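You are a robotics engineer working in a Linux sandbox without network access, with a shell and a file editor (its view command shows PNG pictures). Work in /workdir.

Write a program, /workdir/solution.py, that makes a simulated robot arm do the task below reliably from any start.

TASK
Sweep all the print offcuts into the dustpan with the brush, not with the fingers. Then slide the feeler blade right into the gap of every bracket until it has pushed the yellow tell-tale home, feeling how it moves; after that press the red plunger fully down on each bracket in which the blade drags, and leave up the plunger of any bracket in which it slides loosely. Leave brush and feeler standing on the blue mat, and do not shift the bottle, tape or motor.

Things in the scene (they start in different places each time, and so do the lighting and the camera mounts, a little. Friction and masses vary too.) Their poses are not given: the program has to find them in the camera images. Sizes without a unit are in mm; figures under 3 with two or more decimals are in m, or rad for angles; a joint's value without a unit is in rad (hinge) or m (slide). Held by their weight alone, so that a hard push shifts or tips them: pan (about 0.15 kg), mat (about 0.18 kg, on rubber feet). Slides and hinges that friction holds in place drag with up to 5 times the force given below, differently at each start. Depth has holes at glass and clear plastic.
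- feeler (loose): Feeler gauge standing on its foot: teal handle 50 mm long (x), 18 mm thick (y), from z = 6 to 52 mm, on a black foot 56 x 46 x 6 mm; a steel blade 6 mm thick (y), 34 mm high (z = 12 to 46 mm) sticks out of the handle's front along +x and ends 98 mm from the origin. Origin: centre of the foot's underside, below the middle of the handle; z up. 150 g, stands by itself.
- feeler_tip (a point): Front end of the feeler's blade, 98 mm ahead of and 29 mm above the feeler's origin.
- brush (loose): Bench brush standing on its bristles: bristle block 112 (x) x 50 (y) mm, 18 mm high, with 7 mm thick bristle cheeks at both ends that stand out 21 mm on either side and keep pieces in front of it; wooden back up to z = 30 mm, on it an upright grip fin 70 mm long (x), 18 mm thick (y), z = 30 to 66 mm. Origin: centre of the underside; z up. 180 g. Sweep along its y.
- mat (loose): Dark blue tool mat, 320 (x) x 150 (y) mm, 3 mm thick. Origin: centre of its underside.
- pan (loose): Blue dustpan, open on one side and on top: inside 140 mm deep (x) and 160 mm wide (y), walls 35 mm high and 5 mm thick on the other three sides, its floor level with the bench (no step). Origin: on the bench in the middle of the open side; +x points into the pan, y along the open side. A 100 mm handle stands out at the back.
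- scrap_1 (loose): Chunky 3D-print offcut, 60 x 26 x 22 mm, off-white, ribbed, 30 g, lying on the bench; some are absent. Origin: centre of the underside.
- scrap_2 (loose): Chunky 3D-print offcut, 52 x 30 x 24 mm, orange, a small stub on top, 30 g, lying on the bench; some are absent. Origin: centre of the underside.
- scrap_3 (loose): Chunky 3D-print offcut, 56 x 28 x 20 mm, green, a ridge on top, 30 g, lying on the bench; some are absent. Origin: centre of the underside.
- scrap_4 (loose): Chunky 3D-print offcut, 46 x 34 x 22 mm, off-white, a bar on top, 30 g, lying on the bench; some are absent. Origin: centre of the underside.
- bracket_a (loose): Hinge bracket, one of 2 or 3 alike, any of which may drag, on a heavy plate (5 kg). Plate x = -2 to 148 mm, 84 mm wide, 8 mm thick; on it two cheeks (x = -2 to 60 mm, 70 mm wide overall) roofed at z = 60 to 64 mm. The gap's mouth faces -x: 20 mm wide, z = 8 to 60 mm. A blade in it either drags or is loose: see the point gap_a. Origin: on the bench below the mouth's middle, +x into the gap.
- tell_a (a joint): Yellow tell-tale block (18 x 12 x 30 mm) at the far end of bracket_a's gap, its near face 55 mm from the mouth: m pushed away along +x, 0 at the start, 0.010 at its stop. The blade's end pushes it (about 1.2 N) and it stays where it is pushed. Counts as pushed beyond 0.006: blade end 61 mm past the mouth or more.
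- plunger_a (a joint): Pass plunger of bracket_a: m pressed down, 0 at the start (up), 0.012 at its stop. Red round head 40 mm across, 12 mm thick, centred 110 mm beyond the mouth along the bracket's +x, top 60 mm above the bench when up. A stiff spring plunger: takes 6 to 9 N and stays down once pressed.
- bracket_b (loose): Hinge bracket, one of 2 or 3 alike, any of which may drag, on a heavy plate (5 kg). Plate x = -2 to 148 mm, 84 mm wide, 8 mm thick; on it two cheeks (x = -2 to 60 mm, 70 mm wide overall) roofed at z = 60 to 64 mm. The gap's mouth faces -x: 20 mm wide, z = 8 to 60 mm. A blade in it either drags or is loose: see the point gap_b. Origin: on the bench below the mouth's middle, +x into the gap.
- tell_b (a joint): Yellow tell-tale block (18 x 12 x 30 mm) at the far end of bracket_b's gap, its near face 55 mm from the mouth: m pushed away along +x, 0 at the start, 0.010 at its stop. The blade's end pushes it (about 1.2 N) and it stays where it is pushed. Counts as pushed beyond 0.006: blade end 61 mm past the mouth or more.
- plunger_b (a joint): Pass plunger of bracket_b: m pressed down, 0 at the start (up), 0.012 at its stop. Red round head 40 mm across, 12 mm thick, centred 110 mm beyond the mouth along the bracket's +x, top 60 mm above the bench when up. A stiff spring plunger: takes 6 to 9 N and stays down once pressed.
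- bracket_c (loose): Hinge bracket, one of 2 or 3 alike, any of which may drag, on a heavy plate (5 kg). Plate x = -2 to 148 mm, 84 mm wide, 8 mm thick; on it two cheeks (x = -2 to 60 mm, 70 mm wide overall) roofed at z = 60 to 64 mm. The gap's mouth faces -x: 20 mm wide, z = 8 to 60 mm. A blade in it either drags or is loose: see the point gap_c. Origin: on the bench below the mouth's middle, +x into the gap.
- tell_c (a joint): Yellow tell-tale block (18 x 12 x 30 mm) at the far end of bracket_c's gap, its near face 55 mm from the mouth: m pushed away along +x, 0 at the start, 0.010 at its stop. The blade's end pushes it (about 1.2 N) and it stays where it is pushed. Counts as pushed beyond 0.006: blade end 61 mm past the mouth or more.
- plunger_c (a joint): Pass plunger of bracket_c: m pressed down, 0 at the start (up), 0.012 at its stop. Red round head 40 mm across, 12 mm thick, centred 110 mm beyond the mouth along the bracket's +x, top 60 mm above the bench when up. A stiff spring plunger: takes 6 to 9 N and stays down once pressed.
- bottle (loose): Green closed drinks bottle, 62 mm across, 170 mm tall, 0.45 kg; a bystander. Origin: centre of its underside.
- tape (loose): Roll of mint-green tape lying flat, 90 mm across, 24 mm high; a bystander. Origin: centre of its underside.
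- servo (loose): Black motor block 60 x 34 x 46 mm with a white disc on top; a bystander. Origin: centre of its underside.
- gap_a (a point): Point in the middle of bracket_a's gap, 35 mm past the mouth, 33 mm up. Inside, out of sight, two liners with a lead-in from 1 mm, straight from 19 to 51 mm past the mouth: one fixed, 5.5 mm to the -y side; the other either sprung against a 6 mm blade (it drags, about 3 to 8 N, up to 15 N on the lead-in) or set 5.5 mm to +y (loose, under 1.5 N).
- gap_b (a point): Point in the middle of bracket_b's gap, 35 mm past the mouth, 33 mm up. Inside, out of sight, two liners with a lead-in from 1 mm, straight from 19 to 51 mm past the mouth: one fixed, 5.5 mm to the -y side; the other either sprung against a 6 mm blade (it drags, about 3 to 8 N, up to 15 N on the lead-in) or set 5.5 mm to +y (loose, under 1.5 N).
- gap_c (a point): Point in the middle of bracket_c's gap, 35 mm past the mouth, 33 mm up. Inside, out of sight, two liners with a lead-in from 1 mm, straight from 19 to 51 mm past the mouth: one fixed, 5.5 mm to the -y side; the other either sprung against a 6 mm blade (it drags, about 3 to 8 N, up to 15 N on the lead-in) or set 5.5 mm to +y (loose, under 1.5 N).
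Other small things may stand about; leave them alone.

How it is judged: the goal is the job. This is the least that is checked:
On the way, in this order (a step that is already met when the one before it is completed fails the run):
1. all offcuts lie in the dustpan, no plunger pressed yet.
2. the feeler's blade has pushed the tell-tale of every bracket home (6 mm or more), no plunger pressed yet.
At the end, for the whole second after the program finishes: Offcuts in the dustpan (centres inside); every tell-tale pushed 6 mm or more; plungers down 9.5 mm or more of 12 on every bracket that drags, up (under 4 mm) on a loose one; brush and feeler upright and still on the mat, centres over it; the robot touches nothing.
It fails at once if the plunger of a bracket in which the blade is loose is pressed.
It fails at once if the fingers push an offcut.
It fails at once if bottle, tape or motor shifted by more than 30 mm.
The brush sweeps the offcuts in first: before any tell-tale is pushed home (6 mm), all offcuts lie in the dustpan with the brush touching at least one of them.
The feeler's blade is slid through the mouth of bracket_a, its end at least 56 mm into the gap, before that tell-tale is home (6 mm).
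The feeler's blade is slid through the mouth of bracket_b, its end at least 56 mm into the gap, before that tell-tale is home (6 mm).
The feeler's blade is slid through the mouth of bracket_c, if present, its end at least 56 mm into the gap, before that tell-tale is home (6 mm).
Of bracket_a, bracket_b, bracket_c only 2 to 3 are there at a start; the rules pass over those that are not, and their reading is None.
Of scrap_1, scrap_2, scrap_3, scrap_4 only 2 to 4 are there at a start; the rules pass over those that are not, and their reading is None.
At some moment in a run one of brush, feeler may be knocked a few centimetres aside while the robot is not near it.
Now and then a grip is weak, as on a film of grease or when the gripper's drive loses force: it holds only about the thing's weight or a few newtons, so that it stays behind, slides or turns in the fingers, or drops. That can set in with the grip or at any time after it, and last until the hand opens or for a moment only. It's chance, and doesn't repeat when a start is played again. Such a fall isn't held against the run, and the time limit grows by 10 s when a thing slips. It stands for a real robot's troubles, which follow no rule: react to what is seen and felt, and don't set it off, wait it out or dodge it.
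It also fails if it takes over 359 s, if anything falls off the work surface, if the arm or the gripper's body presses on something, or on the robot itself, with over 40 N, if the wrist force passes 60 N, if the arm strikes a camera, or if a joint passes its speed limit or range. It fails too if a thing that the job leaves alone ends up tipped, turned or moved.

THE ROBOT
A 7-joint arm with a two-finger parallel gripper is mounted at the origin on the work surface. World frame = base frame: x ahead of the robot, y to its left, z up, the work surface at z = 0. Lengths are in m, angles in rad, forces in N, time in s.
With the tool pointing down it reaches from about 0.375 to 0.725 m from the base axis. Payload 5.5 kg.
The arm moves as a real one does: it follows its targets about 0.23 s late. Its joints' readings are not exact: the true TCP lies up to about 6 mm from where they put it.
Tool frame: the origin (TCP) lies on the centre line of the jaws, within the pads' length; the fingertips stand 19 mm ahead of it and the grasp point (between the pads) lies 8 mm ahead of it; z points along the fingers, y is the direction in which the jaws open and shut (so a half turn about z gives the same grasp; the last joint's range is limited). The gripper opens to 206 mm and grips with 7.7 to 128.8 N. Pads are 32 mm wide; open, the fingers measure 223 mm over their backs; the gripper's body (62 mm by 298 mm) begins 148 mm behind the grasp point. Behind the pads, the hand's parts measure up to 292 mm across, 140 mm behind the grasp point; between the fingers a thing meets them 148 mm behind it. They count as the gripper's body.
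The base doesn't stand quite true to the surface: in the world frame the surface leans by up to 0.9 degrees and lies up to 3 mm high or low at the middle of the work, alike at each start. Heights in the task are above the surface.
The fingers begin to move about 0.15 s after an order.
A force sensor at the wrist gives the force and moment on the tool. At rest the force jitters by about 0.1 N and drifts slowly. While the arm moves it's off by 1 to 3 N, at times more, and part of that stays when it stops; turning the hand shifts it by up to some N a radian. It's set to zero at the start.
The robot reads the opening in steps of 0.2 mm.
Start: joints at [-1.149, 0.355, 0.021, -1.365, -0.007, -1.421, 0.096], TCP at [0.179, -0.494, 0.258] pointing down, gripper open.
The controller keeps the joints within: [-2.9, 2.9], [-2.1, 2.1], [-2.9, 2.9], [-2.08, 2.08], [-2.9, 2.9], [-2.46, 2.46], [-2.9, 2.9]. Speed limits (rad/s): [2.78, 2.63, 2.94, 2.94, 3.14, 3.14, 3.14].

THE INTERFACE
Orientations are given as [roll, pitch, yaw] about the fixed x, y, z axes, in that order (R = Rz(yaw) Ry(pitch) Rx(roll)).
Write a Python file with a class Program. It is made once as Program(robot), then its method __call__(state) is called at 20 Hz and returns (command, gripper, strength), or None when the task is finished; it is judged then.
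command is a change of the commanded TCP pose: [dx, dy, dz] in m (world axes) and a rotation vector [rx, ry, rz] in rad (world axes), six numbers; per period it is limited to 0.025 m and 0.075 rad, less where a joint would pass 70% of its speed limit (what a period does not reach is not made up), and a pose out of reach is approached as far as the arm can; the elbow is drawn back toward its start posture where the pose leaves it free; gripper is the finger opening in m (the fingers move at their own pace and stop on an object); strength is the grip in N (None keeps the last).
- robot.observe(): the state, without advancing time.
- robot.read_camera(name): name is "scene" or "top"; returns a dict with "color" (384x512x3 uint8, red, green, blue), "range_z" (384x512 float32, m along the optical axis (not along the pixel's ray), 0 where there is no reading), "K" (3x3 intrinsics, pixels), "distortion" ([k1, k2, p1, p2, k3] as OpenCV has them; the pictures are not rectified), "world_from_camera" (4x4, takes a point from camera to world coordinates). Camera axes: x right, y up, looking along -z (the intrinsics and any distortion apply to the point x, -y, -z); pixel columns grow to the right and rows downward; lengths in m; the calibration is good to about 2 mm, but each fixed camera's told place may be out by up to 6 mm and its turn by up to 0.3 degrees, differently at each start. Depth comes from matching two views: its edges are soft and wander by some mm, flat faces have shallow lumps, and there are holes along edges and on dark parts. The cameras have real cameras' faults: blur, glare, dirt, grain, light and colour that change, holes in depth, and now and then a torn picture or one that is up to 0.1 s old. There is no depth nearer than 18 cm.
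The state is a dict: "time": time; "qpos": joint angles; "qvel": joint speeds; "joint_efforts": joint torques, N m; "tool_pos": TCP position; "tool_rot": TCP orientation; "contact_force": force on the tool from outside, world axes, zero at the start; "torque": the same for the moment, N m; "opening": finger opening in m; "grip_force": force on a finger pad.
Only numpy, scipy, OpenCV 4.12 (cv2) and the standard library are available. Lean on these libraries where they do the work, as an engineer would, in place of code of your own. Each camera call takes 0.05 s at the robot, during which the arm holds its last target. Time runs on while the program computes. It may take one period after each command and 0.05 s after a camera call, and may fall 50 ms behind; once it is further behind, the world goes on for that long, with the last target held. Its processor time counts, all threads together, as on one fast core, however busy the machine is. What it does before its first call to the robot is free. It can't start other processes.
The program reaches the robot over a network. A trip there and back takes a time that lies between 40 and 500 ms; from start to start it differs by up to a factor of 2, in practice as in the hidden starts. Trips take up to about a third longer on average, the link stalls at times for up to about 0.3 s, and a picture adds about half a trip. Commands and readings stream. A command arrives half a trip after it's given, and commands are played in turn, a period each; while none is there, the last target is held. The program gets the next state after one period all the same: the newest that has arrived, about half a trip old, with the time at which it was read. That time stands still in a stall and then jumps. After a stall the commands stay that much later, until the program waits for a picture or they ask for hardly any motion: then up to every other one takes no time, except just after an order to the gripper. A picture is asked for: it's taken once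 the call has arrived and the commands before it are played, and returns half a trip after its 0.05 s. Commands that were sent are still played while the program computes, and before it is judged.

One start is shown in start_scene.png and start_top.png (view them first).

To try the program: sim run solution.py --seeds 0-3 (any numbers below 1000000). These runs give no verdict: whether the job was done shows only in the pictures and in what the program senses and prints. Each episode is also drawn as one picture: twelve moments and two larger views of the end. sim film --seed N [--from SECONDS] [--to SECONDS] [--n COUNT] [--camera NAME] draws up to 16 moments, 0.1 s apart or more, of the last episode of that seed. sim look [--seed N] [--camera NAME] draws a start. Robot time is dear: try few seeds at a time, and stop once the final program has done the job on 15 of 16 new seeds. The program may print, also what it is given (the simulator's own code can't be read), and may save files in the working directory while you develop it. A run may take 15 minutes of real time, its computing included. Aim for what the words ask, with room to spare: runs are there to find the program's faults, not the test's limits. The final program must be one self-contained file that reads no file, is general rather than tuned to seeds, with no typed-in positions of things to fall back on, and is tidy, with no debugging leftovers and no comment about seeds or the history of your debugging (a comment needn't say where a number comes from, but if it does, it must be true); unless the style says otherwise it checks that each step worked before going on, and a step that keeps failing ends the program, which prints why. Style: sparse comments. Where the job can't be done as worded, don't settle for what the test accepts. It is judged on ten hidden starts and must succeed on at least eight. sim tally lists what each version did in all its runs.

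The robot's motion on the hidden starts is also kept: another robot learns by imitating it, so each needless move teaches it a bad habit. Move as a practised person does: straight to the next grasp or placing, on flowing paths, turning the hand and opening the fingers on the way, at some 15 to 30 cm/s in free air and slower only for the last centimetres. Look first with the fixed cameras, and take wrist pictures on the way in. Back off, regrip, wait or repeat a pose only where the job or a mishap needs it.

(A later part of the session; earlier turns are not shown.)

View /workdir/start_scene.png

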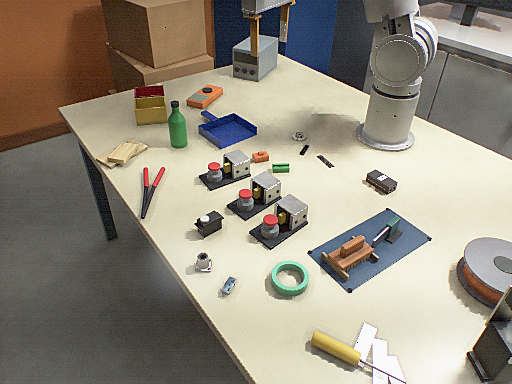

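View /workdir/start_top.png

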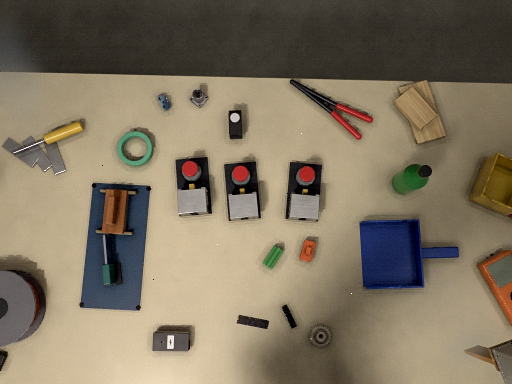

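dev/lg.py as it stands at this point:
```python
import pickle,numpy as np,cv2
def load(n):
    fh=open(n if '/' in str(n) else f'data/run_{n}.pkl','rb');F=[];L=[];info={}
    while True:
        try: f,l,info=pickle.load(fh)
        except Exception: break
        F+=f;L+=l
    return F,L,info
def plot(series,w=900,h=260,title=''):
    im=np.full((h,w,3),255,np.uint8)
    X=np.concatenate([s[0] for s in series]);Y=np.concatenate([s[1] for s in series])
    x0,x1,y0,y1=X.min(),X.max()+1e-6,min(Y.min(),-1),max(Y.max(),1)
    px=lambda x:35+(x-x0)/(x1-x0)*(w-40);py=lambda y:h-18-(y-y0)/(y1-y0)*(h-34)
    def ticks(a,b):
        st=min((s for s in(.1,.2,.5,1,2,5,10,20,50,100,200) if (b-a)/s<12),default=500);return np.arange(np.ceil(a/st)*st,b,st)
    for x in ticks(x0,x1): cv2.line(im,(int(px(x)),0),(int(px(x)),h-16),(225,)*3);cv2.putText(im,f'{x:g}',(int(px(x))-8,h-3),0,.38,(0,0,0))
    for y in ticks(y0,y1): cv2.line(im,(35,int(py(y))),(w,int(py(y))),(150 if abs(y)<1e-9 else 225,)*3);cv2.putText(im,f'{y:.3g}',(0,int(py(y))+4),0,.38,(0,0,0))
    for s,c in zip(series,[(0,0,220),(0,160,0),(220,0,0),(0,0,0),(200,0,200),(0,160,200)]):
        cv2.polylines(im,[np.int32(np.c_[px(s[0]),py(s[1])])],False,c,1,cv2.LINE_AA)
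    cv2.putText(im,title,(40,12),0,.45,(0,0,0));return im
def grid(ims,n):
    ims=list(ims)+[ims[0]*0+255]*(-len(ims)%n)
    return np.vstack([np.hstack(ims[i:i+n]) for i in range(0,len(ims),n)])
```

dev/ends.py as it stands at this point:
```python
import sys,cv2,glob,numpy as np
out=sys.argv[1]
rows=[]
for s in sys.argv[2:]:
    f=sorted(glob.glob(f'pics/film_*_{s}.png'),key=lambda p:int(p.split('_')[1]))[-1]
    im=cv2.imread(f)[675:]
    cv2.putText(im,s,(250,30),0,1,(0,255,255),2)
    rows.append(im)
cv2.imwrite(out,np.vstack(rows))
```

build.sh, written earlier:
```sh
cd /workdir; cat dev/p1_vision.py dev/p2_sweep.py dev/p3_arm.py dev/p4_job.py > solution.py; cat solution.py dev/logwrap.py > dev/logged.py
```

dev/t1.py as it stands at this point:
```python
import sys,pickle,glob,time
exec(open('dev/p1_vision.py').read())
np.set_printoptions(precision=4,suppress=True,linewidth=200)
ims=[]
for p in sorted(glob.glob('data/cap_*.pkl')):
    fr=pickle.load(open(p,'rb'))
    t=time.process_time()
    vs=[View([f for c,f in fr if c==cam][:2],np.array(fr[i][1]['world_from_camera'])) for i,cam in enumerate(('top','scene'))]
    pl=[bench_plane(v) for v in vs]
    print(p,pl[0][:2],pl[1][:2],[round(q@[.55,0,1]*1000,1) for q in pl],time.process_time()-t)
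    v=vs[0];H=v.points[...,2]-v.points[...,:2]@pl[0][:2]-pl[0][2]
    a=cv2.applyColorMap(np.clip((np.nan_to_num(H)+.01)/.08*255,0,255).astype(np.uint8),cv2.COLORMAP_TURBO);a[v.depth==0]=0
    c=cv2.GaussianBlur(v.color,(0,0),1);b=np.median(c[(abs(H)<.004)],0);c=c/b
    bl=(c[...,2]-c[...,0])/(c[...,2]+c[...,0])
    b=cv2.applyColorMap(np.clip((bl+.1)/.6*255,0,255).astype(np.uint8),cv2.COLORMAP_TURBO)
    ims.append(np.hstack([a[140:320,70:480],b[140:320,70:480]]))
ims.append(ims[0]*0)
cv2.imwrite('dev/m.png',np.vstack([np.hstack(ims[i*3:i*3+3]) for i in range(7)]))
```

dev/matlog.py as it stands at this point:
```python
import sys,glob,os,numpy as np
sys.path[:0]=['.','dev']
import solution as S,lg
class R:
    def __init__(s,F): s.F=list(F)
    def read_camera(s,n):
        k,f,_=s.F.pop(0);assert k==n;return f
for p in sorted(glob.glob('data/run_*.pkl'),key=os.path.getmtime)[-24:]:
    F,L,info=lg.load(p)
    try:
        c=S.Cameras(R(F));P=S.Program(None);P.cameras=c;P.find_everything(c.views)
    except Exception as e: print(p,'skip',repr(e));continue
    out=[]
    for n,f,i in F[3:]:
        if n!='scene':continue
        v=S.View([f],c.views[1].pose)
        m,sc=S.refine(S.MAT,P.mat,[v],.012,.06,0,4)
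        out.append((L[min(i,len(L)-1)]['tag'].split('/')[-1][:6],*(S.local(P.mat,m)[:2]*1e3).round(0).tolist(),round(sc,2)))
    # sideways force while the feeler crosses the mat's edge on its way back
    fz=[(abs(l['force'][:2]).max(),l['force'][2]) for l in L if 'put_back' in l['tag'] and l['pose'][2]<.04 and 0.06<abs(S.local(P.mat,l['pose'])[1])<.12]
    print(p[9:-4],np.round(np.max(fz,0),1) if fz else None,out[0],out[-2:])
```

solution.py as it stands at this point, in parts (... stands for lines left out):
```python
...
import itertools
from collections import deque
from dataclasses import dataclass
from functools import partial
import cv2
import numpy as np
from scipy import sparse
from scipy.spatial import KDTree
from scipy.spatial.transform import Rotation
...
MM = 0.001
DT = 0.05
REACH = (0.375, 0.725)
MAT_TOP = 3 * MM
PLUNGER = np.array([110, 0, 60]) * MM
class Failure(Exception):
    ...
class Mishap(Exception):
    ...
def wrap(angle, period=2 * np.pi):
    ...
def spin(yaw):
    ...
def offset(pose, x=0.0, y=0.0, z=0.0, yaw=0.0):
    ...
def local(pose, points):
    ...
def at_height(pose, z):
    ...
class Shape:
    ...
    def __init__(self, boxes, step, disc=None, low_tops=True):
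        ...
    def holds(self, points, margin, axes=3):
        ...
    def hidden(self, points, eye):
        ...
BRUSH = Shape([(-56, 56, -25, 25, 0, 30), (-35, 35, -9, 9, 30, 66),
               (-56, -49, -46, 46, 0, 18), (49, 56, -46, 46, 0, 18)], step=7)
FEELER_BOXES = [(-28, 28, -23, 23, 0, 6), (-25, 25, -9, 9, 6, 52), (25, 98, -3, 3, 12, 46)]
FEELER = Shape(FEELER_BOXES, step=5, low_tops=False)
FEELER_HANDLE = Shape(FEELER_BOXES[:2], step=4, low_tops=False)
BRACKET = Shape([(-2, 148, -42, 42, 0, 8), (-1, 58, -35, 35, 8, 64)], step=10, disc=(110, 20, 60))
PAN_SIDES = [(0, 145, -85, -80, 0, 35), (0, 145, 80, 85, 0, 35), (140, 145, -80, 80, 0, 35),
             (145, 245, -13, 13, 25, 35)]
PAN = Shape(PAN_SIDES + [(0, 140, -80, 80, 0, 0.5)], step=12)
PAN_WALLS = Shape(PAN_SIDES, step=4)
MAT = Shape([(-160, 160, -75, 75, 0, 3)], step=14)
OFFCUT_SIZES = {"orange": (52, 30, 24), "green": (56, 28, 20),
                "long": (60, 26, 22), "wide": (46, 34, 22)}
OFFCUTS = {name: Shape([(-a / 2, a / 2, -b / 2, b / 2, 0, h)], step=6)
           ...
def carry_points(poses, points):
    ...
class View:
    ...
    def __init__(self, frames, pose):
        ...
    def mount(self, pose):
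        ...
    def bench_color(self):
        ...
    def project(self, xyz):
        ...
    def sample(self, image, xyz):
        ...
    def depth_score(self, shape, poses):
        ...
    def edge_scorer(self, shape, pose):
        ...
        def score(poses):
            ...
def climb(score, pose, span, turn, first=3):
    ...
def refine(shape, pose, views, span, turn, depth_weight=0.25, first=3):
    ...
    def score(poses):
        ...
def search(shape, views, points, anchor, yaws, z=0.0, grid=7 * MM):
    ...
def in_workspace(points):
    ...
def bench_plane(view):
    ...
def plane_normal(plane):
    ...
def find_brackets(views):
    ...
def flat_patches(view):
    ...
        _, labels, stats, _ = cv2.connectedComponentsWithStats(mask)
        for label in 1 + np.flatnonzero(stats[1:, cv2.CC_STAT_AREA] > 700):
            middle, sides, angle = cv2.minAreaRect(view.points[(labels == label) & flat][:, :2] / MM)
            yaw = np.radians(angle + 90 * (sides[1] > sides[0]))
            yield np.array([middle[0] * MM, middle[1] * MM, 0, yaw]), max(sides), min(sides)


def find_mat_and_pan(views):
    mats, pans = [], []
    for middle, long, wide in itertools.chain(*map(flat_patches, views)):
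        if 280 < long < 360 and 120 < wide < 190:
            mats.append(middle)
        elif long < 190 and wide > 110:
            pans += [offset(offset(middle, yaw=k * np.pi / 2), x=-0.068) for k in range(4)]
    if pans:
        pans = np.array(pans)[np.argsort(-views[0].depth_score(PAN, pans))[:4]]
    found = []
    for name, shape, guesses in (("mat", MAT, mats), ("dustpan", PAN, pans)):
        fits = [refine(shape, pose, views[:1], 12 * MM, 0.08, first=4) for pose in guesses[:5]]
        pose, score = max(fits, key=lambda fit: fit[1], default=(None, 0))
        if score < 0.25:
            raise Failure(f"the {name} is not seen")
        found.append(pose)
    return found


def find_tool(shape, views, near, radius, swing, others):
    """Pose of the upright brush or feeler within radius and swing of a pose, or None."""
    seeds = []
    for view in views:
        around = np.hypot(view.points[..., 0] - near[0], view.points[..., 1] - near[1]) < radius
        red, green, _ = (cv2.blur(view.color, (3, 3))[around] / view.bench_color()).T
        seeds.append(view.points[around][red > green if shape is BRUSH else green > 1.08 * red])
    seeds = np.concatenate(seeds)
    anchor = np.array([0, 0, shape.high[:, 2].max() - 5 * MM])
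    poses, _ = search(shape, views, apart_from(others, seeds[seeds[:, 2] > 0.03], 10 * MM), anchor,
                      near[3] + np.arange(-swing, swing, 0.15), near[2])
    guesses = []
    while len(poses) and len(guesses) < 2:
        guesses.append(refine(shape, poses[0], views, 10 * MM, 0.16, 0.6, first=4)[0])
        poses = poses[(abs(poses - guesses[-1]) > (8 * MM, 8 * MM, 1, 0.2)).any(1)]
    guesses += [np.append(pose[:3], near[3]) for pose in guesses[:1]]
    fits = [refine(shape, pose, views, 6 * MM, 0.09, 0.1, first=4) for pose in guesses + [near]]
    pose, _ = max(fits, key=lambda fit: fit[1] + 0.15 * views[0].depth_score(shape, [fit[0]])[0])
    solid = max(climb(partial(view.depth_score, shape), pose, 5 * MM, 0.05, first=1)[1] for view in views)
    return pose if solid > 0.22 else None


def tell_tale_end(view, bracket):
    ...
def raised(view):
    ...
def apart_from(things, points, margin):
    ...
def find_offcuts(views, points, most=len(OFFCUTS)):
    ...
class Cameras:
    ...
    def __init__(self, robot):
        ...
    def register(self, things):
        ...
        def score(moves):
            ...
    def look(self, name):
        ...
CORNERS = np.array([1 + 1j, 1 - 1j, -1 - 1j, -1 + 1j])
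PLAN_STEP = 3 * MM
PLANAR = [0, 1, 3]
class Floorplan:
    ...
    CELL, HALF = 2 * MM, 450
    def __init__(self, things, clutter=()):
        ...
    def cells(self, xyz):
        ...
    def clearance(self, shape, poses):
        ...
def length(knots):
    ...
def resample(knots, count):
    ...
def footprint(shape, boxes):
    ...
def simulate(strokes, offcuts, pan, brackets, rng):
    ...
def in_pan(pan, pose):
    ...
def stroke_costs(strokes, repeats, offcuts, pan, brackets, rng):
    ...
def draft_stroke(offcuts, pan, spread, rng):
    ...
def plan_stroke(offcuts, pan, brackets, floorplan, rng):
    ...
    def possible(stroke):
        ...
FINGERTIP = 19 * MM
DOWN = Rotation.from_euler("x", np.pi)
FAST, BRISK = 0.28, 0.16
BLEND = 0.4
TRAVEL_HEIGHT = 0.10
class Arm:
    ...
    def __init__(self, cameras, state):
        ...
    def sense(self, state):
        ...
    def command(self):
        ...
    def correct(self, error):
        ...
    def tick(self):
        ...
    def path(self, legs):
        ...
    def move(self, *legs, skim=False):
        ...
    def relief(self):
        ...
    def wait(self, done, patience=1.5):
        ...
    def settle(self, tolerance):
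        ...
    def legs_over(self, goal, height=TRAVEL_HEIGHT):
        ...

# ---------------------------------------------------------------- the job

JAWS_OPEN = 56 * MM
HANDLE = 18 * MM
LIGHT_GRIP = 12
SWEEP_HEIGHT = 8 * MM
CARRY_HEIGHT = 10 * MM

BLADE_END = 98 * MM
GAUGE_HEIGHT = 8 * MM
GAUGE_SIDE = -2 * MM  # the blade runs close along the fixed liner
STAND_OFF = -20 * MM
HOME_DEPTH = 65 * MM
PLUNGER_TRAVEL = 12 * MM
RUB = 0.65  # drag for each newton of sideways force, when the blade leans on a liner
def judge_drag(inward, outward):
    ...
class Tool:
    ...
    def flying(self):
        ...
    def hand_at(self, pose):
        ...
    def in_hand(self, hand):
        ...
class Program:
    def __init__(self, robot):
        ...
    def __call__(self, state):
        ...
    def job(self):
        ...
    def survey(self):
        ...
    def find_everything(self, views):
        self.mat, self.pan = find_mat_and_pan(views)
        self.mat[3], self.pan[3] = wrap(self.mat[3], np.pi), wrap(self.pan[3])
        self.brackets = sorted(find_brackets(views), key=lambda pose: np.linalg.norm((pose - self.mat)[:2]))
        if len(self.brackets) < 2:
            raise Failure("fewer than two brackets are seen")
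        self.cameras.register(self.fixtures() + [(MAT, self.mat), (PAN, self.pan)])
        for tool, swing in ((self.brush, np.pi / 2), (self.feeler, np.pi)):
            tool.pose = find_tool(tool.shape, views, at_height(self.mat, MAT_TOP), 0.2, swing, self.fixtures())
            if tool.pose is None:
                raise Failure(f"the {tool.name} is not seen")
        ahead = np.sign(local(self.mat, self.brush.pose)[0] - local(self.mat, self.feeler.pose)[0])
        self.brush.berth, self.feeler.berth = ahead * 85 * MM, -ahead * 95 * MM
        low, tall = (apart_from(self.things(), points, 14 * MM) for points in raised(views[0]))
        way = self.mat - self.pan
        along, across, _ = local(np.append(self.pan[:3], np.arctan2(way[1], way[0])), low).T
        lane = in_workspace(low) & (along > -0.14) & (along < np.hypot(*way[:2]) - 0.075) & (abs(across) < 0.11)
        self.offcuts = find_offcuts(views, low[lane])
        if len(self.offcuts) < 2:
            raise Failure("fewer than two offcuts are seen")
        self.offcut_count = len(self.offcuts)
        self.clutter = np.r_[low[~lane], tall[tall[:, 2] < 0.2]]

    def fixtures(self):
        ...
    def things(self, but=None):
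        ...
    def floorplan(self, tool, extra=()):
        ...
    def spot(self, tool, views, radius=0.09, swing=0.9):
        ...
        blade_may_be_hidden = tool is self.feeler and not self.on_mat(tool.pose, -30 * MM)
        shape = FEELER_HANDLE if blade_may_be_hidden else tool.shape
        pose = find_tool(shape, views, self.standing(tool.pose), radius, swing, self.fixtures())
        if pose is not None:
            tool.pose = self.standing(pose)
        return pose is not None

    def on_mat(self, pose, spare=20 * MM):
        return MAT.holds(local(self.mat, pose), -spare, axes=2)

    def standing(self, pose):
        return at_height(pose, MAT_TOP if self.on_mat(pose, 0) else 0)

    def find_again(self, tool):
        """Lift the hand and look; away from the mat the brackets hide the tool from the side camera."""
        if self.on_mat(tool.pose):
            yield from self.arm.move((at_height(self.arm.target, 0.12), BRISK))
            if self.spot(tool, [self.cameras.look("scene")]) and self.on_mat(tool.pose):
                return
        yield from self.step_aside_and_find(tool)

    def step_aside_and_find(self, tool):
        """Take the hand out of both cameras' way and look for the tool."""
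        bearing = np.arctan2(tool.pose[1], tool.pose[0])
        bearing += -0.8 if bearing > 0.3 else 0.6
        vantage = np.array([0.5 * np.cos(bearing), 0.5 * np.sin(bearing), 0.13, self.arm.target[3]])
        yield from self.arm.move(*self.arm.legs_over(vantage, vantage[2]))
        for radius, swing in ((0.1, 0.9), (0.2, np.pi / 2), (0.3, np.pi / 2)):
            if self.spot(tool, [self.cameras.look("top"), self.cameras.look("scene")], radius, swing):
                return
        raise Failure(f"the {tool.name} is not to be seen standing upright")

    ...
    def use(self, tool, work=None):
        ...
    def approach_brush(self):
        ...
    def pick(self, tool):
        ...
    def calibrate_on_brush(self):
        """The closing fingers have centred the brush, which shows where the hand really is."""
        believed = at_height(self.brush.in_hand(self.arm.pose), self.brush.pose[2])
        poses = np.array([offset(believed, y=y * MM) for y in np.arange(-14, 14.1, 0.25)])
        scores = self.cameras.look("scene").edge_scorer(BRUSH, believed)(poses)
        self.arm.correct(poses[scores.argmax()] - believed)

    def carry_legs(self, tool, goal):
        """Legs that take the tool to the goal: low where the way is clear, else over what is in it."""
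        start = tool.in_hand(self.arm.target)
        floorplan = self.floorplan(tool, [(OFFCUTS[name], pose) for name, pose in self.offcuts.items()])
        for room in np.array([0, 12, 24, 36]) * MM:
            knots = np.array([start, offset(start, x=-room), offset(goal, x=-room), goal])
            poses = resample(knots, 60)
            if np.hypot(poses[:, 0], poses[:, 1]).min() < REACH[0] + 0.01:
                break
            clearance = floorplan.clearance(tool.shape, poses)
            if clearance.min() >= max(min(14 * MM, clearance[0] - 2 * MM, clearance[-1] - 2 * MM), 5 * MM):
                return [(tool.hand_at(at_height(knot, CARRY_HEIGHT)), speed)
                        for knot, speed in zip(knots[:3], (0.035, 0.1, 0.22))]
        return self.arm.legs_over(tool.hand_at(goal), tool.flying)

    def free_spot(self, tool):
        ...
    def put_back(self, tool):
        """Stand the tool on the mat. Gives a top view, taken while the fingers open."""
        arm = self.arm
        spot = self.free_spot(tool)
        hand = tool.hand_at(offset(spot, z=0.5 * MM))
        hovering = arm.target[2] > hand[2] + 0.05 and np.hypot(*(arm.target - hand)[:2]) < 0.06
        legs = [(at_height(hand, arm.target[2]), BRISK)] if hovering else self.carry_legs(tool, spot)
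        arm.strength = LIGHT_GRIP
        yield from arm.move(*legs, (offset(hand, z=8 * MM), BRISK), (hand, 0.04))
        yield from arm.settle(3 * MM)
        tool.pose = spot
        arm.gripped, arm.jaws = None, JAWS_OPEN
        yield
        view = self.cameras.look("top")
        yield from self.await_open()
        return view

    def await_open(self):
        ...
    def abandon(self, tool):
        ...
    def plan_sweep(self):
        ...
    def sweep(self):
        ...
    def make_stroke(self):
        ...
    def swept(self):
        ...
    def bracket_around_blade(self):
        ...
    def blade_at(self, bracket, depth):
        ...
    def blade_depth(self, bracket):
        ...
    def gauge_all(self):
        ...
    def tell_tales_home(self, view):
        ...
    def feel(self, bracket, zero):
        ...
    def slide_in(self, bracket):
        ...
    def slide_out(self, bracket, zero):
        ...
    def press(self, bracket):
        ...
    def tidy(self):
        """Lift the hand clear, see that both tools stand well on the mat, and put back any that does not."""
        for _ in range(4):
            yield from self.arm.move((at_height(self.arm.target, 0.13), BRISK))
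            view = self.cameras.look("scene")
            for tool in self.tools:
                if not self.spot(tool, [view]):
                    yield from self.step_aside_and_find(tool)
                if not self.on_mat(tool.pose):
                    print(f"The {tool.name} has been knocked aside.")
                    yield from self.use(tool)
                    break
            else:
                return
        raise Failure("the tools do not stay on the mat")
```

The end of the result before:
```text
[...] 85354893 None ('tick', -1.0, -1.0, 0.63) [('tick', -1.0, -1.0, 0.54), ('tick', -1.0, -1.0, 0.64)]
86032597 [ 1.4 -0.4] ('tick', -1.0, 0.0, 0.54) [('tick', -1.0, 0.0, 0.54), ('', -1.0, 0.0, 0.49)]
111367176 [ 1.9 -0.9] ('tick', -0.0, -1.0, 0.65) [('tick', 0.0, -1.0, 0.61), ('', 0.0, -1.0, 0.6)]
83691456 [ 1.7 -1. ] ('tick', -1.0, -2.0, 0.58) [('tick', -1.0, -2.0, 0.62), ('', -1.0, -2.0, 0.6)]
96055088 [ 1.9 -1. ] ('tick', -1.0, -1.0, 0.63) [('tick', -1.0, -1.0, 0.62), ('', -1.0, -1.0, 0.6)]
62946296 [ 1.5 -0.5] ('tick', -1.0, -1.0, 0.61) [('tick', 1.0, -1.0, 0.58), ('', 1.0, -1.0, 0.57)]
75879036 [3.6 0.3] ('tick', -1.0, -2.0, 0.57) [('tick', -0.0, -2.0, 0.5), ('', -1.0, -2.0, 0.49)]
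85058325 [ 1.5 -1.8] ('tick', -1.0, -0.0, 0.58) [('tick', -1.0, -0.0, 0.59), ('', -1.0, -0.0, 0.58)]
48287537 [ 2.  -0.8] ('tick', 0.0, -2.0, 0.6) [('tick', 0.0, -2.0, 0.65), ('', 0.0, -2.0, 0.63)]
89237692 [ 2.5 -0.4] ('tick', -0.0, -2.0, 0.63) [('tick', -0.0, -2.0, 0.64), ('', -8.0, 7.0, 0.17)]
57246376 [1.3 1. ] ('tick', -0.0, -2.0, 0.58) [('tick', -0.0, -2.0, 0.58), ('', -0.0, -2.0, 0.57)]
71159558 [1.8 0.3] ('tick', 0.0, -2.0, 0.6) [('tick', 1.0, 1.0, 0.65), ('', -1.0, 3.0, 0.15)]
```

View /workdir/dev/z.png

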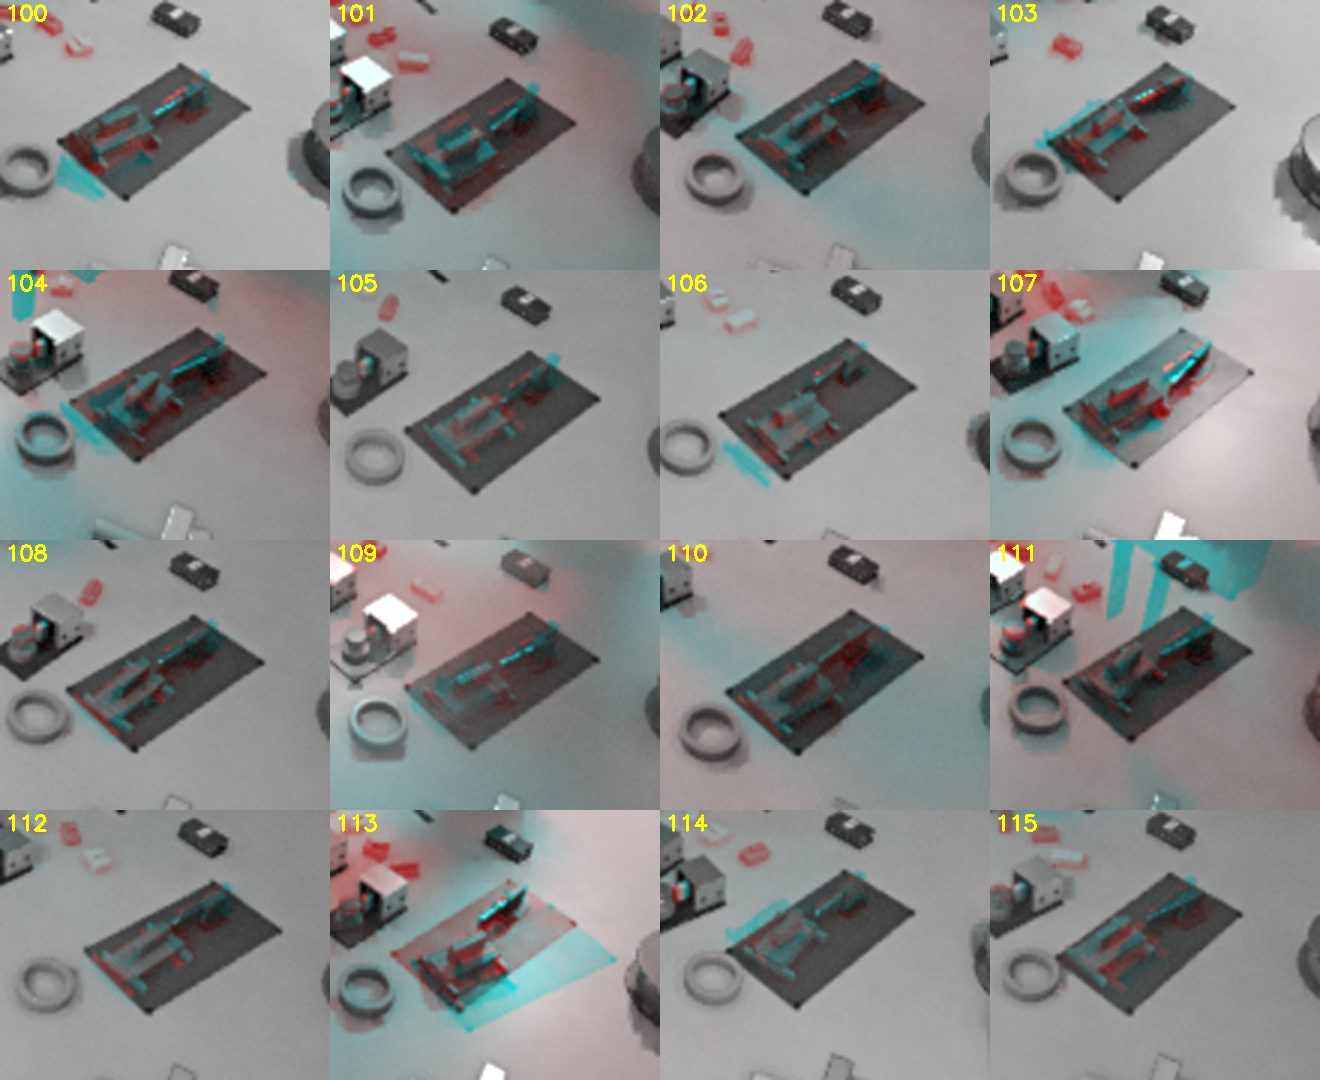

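```bash
cd /workdir && python3 - <<'E'
import sys,numpy as np,cv2
sys.path[:0]=['.','dev']
import lg
rows=[]
for n in (76603867,89237692,71159558):
    F,L,info=lg.load(n)
    sc=[f for k,f,i in F if k=='scene']
    rows.append(np.hstack([cv2.resize(np.array(f['color'],np.uint8)[130:350,220:480,::-1],None,fx=1.6,fy=1.6) for f in (sc[0],sc[-2],sc[-1])]))
cv2.imwrite('dev/z.png',np.vstack(rows))
E
```

View /workdir/dev/z.png

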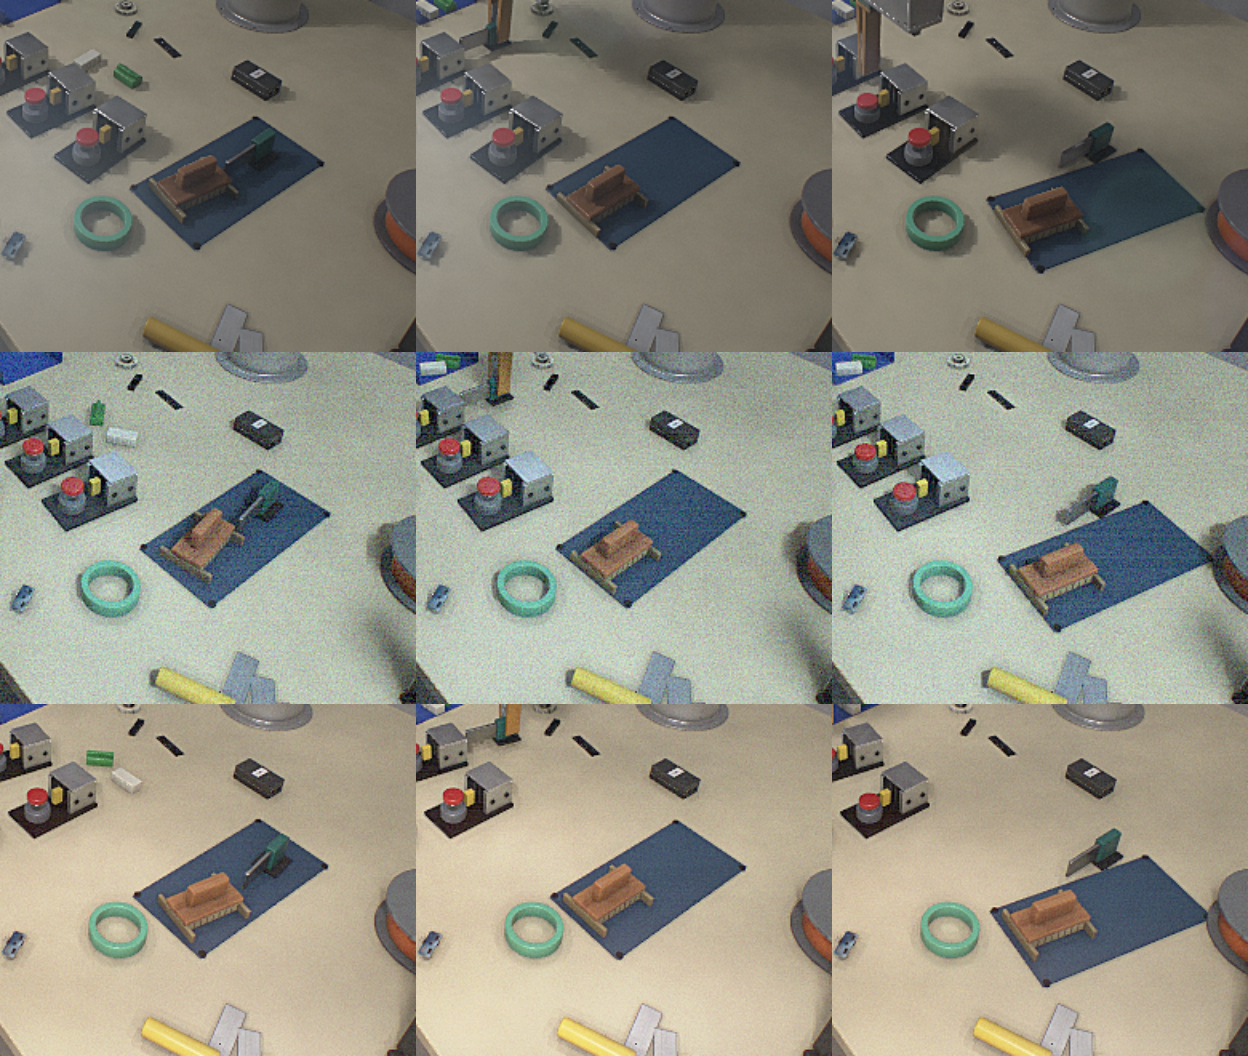

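```bash
cd /workdir && cp solution.py dev/solution_v11.py && python3 - <<'E'
import re
p='dev/p1_vision.py';s=open(p).read()
a=s.index('def find_mat_and_pan');b=s.index('def find_tool')
s=s[:a]+'''def best_fit(shape, guesses, view, depth_weight):
    fits = [refine(shape, pose, [view], 12 * MM, 0.08, depth_weight, first=4) for pose in guesses[:5]]
    pose, score = max(fits, key=lambda fit: fit[1], default=(None, 0))
    return pose if score > 0.25 else None


def find_mat(views, last_seen=()):
    guesses = [middle for middle, long, wide in itertools.chain(*map(flat_patches, views))
               if 280 < long < 360 and 120 < wide < 190]
    mat = best_fit(MAT, [*last_seen, *guesses], views[0], 0.0)
    return None if mat is None else np.append(mat[:3], wrap(mat[3], np.pi))


def find_pan(views):
    guesses = np.array([offset(offset(middle, yaw=k * np.pi / 2), x=-0.068)
                        for middle, long, wide in itertools.chain(*map(flat_patches, views))
                        if long < 190 and wide > 110 for k in range(4)])
    if not len(guesses):
        return None
    pan = best_fit(PAN, guesses[np.argsort(-views[0].depth_score(PAN, guesses))[:4]], views[0], 0.25)
    return None if pan is None else np.append(pan[:3], wrap(pan[3]))


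'''+s[b:]
open(p,'w').write(s)
p='dev/p4_job.py';s=open(p).read()
def rep(a,b):
    global s
    assert s.count(a)==1,a
    s=s.replace(a,b)
rep('''        self.mat, self.pan = find_mat_and_pan(views)
        self.mat[3], self.pan[3] = wrap(self.mat[3], np.pi), wrap(self.pan[3])
''','''        self.mat, self.pan = find_mat(views), find_pan(views)
        if self.mat is None or self.pan is None:
            raise Failure(f"the {'mat' if self.mat is None else 'dustpan'} is not seen")
''')
rep('''CARRY_HEIGHT = 10 * MM
''','''CARRY_HEIGHT = 10 * MM
RETURN_HEIGHT = 24 * MM  # a tool that hangs low or askew must still clear the mat's edge
''')
rep('''                return [(tool.hand_at(at_height(knot, CARRY_HEIGHT)), speed)
                        for knot, speed in zip(knots[:3], (0.035, 0.1, 0.22))]
''','''                return [(tool.hand_at(at_height(knot, height)), speed)
                        for knot, speed in zip(knots[:3], (rising, 0.1, 0.22))]
''')
rep('''        start = tool.in_hand(self.arm.target)
        floorplan =''','''        start = tool.in_hand(self.arm.target)
        height, rising = (RETURN_HEIGHT, 0.08) if returning else (CARRY_HEIGHT, 0.035)
        floorplan =''')
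rep('def carry_legs(self, tool, goal):','def carry_legs(self, tool, goal, returning=False):')
rep('self.carry_legs(tool, spot)','self.carry_legs(tool, spot, returning=True)')
rep('''    def step_aside_and_find(self, tool):
        """Take the hand out of both cameras' way and look for the tool."""
        bearing = np.arctan2(tool.pose[1], tool.pose[0])
''','''    def step_aside(self, place):
        """Take the hand out of both cameras' view of the place."""
        bearing = np.arctan2(place[1], place[0])
''')
rep('''vantage[2]))
        for radius''','''vantage[2]))

    def step_aside_and_find(self, tool):
        yield from self.step_aside(tool.pose)
        for radius''')
rep('''    def on_mat(self''','''    def spot_mat(self, view):
        mat = find_mat([view], [self.mat])
        if mat is not None:
            self.mat = mat
        return mat is not None

    def on_mat(self''')
rep('''            view = self.cameras.look("scene")
            for tool in self.tools:
''','''            view = self.cameras.look("scene")
            if not self.spot_mat(view):
                yield from self.step_aside(self.mat)
                view = self.cameras.look("top")
                if not self.spot_mat(view):
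                    raise Failure("the mat is not seen")
            for tool in self.tools:
''')
rep('has been knocked aside.','does not stand well on the mat.')
open(p,'w').write(s)
E
sh dev/build.sh; cat dev/t4.py | head -30; ls data | head -5; ls data | wc -l
cat > dev/matlog2.py <<'E'
import sys,glob,os,time,numpy as np
sys.path[:0]=['.','dev']
import solution as S,solution_v11 as O,lg
class R:
    def __init__(s,F): s.F=list(F)
    def read_camera(s,n):
        k,f,_=s.F.pop(0);assert k==n;return f
for p in sorted(glob.glob('data/run_*.pkl'),key=os.path.getmtime):
    F,L,info=lg.load(p)
    try:
        c=S.Cameras(R(F));P=S.Program(None);P.cameras=c;t=time.time();P.find_everything(c.views);t0=time.time()-t
        c2=O.Cameras(R(F));Q=O.Program(None);Q.cameras=c2;Q.find_everything(c2.views)
    except Exception as e: print(p,'skip',repr(e));continue
    d=np.r_[abs(P.mat-Q.mat)[:2].max(),abs(P.pan-Q.pan)[:2].max()]*1e3
    es=c.views[0].edge_scorer(S.MAT,P.mat)([P.mat])[0]
    sc=[(f,i) for n,f,i in F[3:] if n=='scene']
    if not sc: continue
    v=S.View([sc[-1][0]],c.views[1].pose);m0=P.mat.copy();t=time.time();ok=P.spot_mat(v);t=time.time()-t
    heads=[]
    for b in P.brackets:
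        q=S.local(b,v.points.reshape(-1,3));col=v.color.reshape(-1,3)
        k=(np.hypot(q[:,0]-.110,q[:,1])<.011)&(q[:,2]>.035)&(q[:,2]<.075)
        heads.append(round(float(np.median(q[k,2]))*1e3) if k.sum()>5 else None)
    pressed=[bool([l for l in L if 'press' in l['tag'] and np.linalg.norm(S.local(b,l['pose'])-S.PLUNGER)<.012]) for b in P.brackets]
    print(p[9:-4],'old-new',d.round(1),f'edge {es:.2f} t0 {t0:.2f} | end',ok,(S.local(m0,P.mat)[:2]*1e3).round(0),round(P.mat[3]-m0[3],2),f'{t:.2f}s',list(zip(heads,pressed)))
E
python3 dev/matlog2.py
```

```bash
cd /workdir && python3 dev/ends.py dev/e1.png 42 43 44 45; python3 dev/ends.py dev/e2.png 46 47 48 49; python3 -c "
import cv2,numpy as np
cv2.imwrite('dev/z.png',cv2.resize(np.hstack([cv2.imread('dev/e1.png'),cv2.imread('dev/e2.png')]),None,fx=.8,fy=.8,interpolation=cv2.INTER_AREA))"
```

View /workdir/dev/z.png

```text
import sys,glob,time;sys.path.insert(0,'dev')
from lg import *
exec(open('solution.py').read());exec(open('dev/draw.py').read())
from multiprocessing import Pool
def one(p):
    fr=pickle.load(open(p,'rb')) if 'cap_' in p else [(c,f) for c,f,k in load(p)[0][:3]]
    P=Program(Fake(fr));P.cameras=Cameras(P.robot)
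    try: P.find_everything(P.cameras.views)
    except Failure as e: print(p,e);return
    top=P.cameras.views[0]
    th=P.things()+[(MAT,P.mat)]+[(OFFCUTS[n],q) for n,q in P.offcuts.items()]
    sc=[round(float(top.edge_scorer(s,q)([q])[0]),2) for s,q in((MAT,P.mat),(PAN,P.pan))]
    return cv2.putText(draw(top,th,(150,320,70,440),2).copy(),f'{p[5:-4]} {sc}',(5,330),0,.7,(0,0,255),2)
fs=sorted(glob.glob('data/run_*'),key=__import__('os').path.getmtime)[-int(sys.argv[1]):]+(sorted(glob.glob('data/cap_*')) if len(sys.argv)>2 else [])
ims=[i for i in Pool(4).map(one,fs) if i is not None]
cv2.imwrite('dev/m.png',grid(ims[:21],3))
if len(ims)>21: cv2.imwrite('dev/m2.png',grid(ims[21:42],3))
cap_107218257.pkl
cap_116310549.pkl
cap_123610364.pkl
cap_129357414.pkl
cap_1799222649748.pkl
52
84410770 old-new [0. 0.] edge 0.67 t0 0.80 | end True [-0. -2.] -0.0 0.07s [(46, True), (59, False), (54, False)]
78156295 old-new [0.5 0. ] edge 0.69 t0 0.85 | end True [-0. -1.] -0.0 0.04s [(46, True), (56, False), (53, False)]
81977311 old-new [0.2 0. ] edge 0.66 t0 0.78 | end True [-1. -0.] -0.0 0.05s [(55, False), (52, False), (51, False)]
76197792 old-new [0.2 0. ] edge 0.64 t0 0.77 | end True [-0. -2.] -0.0 0.07s [(56, False), (55, False), (52, False)]
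82976450 old-new [0.1 0. ] edge 0.63 t0 0.87 | end True [-0. -1.] -0.0 0.07s [(45, True), (47, True), (50, False)]
85427996 old-new [0.3 0. ] edge 0.66 t0 0.82 | end True [-1. -1.] -0.01 0.08s [(57, False), (48, True), (53, False)]
77899308 old-new [0.4 0. ] edge 0.64 t0 0.85 | end True [-1.  1.] -0.01 0.08s [(57, False), (50, True)]
84706554 old-new [0.3 0. ] edge 0.66 t0 0.81 | end True [-0. -1.] -0.01 0.07s [(42, True), (50, False)]
79416026 old-new [0.2 0. ] edge 0.64 t0 0.70 | end True [-0. -2.] -0.0 0.06s [(43, True), (43, True), (45, True)]
64932681 old-new [0.3 0. ] edge 0.61 t0 0.76 | end True [-2.  0.] -0.0 0.08s [(56, False), (45, True), (44, True)]
85237849 old-new [0.4 0. ] edge 0.68 t0 0.71 | end True [-1.  0.] -0.0 0.08s [(58, False), (42, True), (45, True)]
76603867 old-new [0.2 0. ] edge 0.64 t0 0.76 | end True [ 3. 75.] -0.23 0.08s [(61, False), (46, True), (50, False)]
80036610 old-new [0.2 0. ] edge 0.64 t0 0.75 | end True [-1. -1.] 0.0 0.07s [(55, False), (45, True), (45, True)]
61997936 old-new [0. 0.] edge 0.65 t0 0.81 | end True [ 0. -1.] -0.0 0.07s [(49, True), (58, False), (44, True)]
56871775 old-new [0.2 0. ] edge 0.48 t0 0.82 | end True [-1. -1.] -0.0 0.08s [(54, False), (52, False)]
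84732500 old-new [0.3 0. ] edge 0.66 t0 0.75 | end True [-0.  1.] -0.0 0.06s [(47, True), (48, True)]
76397961 old-new [0.4 0. ] edge 0.68 t0 0.73 | end True [-0. -1.] -0.01 0.08s [(44, True), (43, True), (52, False)]
88566041 old-new [0.2 0. ] edge 0.61 t0 0.79 | end True [-1. -0.] 0.0 0.04s [(56, False), (55, False), (50, False)]
85354893 old-new [0.1 0. ] edge 0.65 t0 0.83 | end True [-1. -1.] -0.01 0.07s [(54, False), (55, False), (51, False)]
86032597 old-new [0.3 0. ] edge 0.68 t0 0.80 | end True [-1.  0.] 0.0 0.05s [(46, True), (45, True)]
111367176 old-new [0. 0.] edge 0.55 t0 0.78 | end True [ 0. -1.] -0.01 0.08s [(49, True), (53, False), (55, False)]
83691456 old-new [0.1 0. ] edge 0.66 t0 0.79 | end True [-1. -2.] -0.0 0.08s [(43, True), (45, True), (43, True)]
96055088 old-new [0.4 0. ] edge 0.69 t0 0.79 | end True [-1. -1.] -0.0 0.08s [(46, True), (56, False)]
62946296 old-new [0.3 0. ] edge 0.63 t0 0.82 | end True [ 1. -1.] -0.0 0.07s [(44, True), (49, True)]
75879036 old-new [0.4 0. ] edge 0.68 t0 0.80 | end True [ 0. -2.] -0.01 0.04s [(46, True), (56, False), (42, True)]
85058325 old-new [0.2 0. ] edge 0.64 t0 0.83 | end True [-1. -1.] -0.0 0.08s [(47, True), (56, False), (44, True)]
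48287537 old-new [0. 0.] edge 0.61 t0 0.79 | end True [ 0. -2.] -0.0 0.08s [(54, False), (50, False)]
89237692 old-new [0. 0.] edge 0.64 t0 0.77 | end True [ 5. 73.] -0.23 0.07s [(43, True), (44, True), (41, True)]
57246376 old-new [0.4 0. ] edge 0.66 t0 0.80 | end True [-1. -2.] -0.01 0.04s [(46, True), (44, True), (40, True)]
71159558 old-new [0.3 0. ] edge 0.67 t0 0.75 | end True [11. 78.] -0.23 0.06s [(44, True), (44, True)]
```

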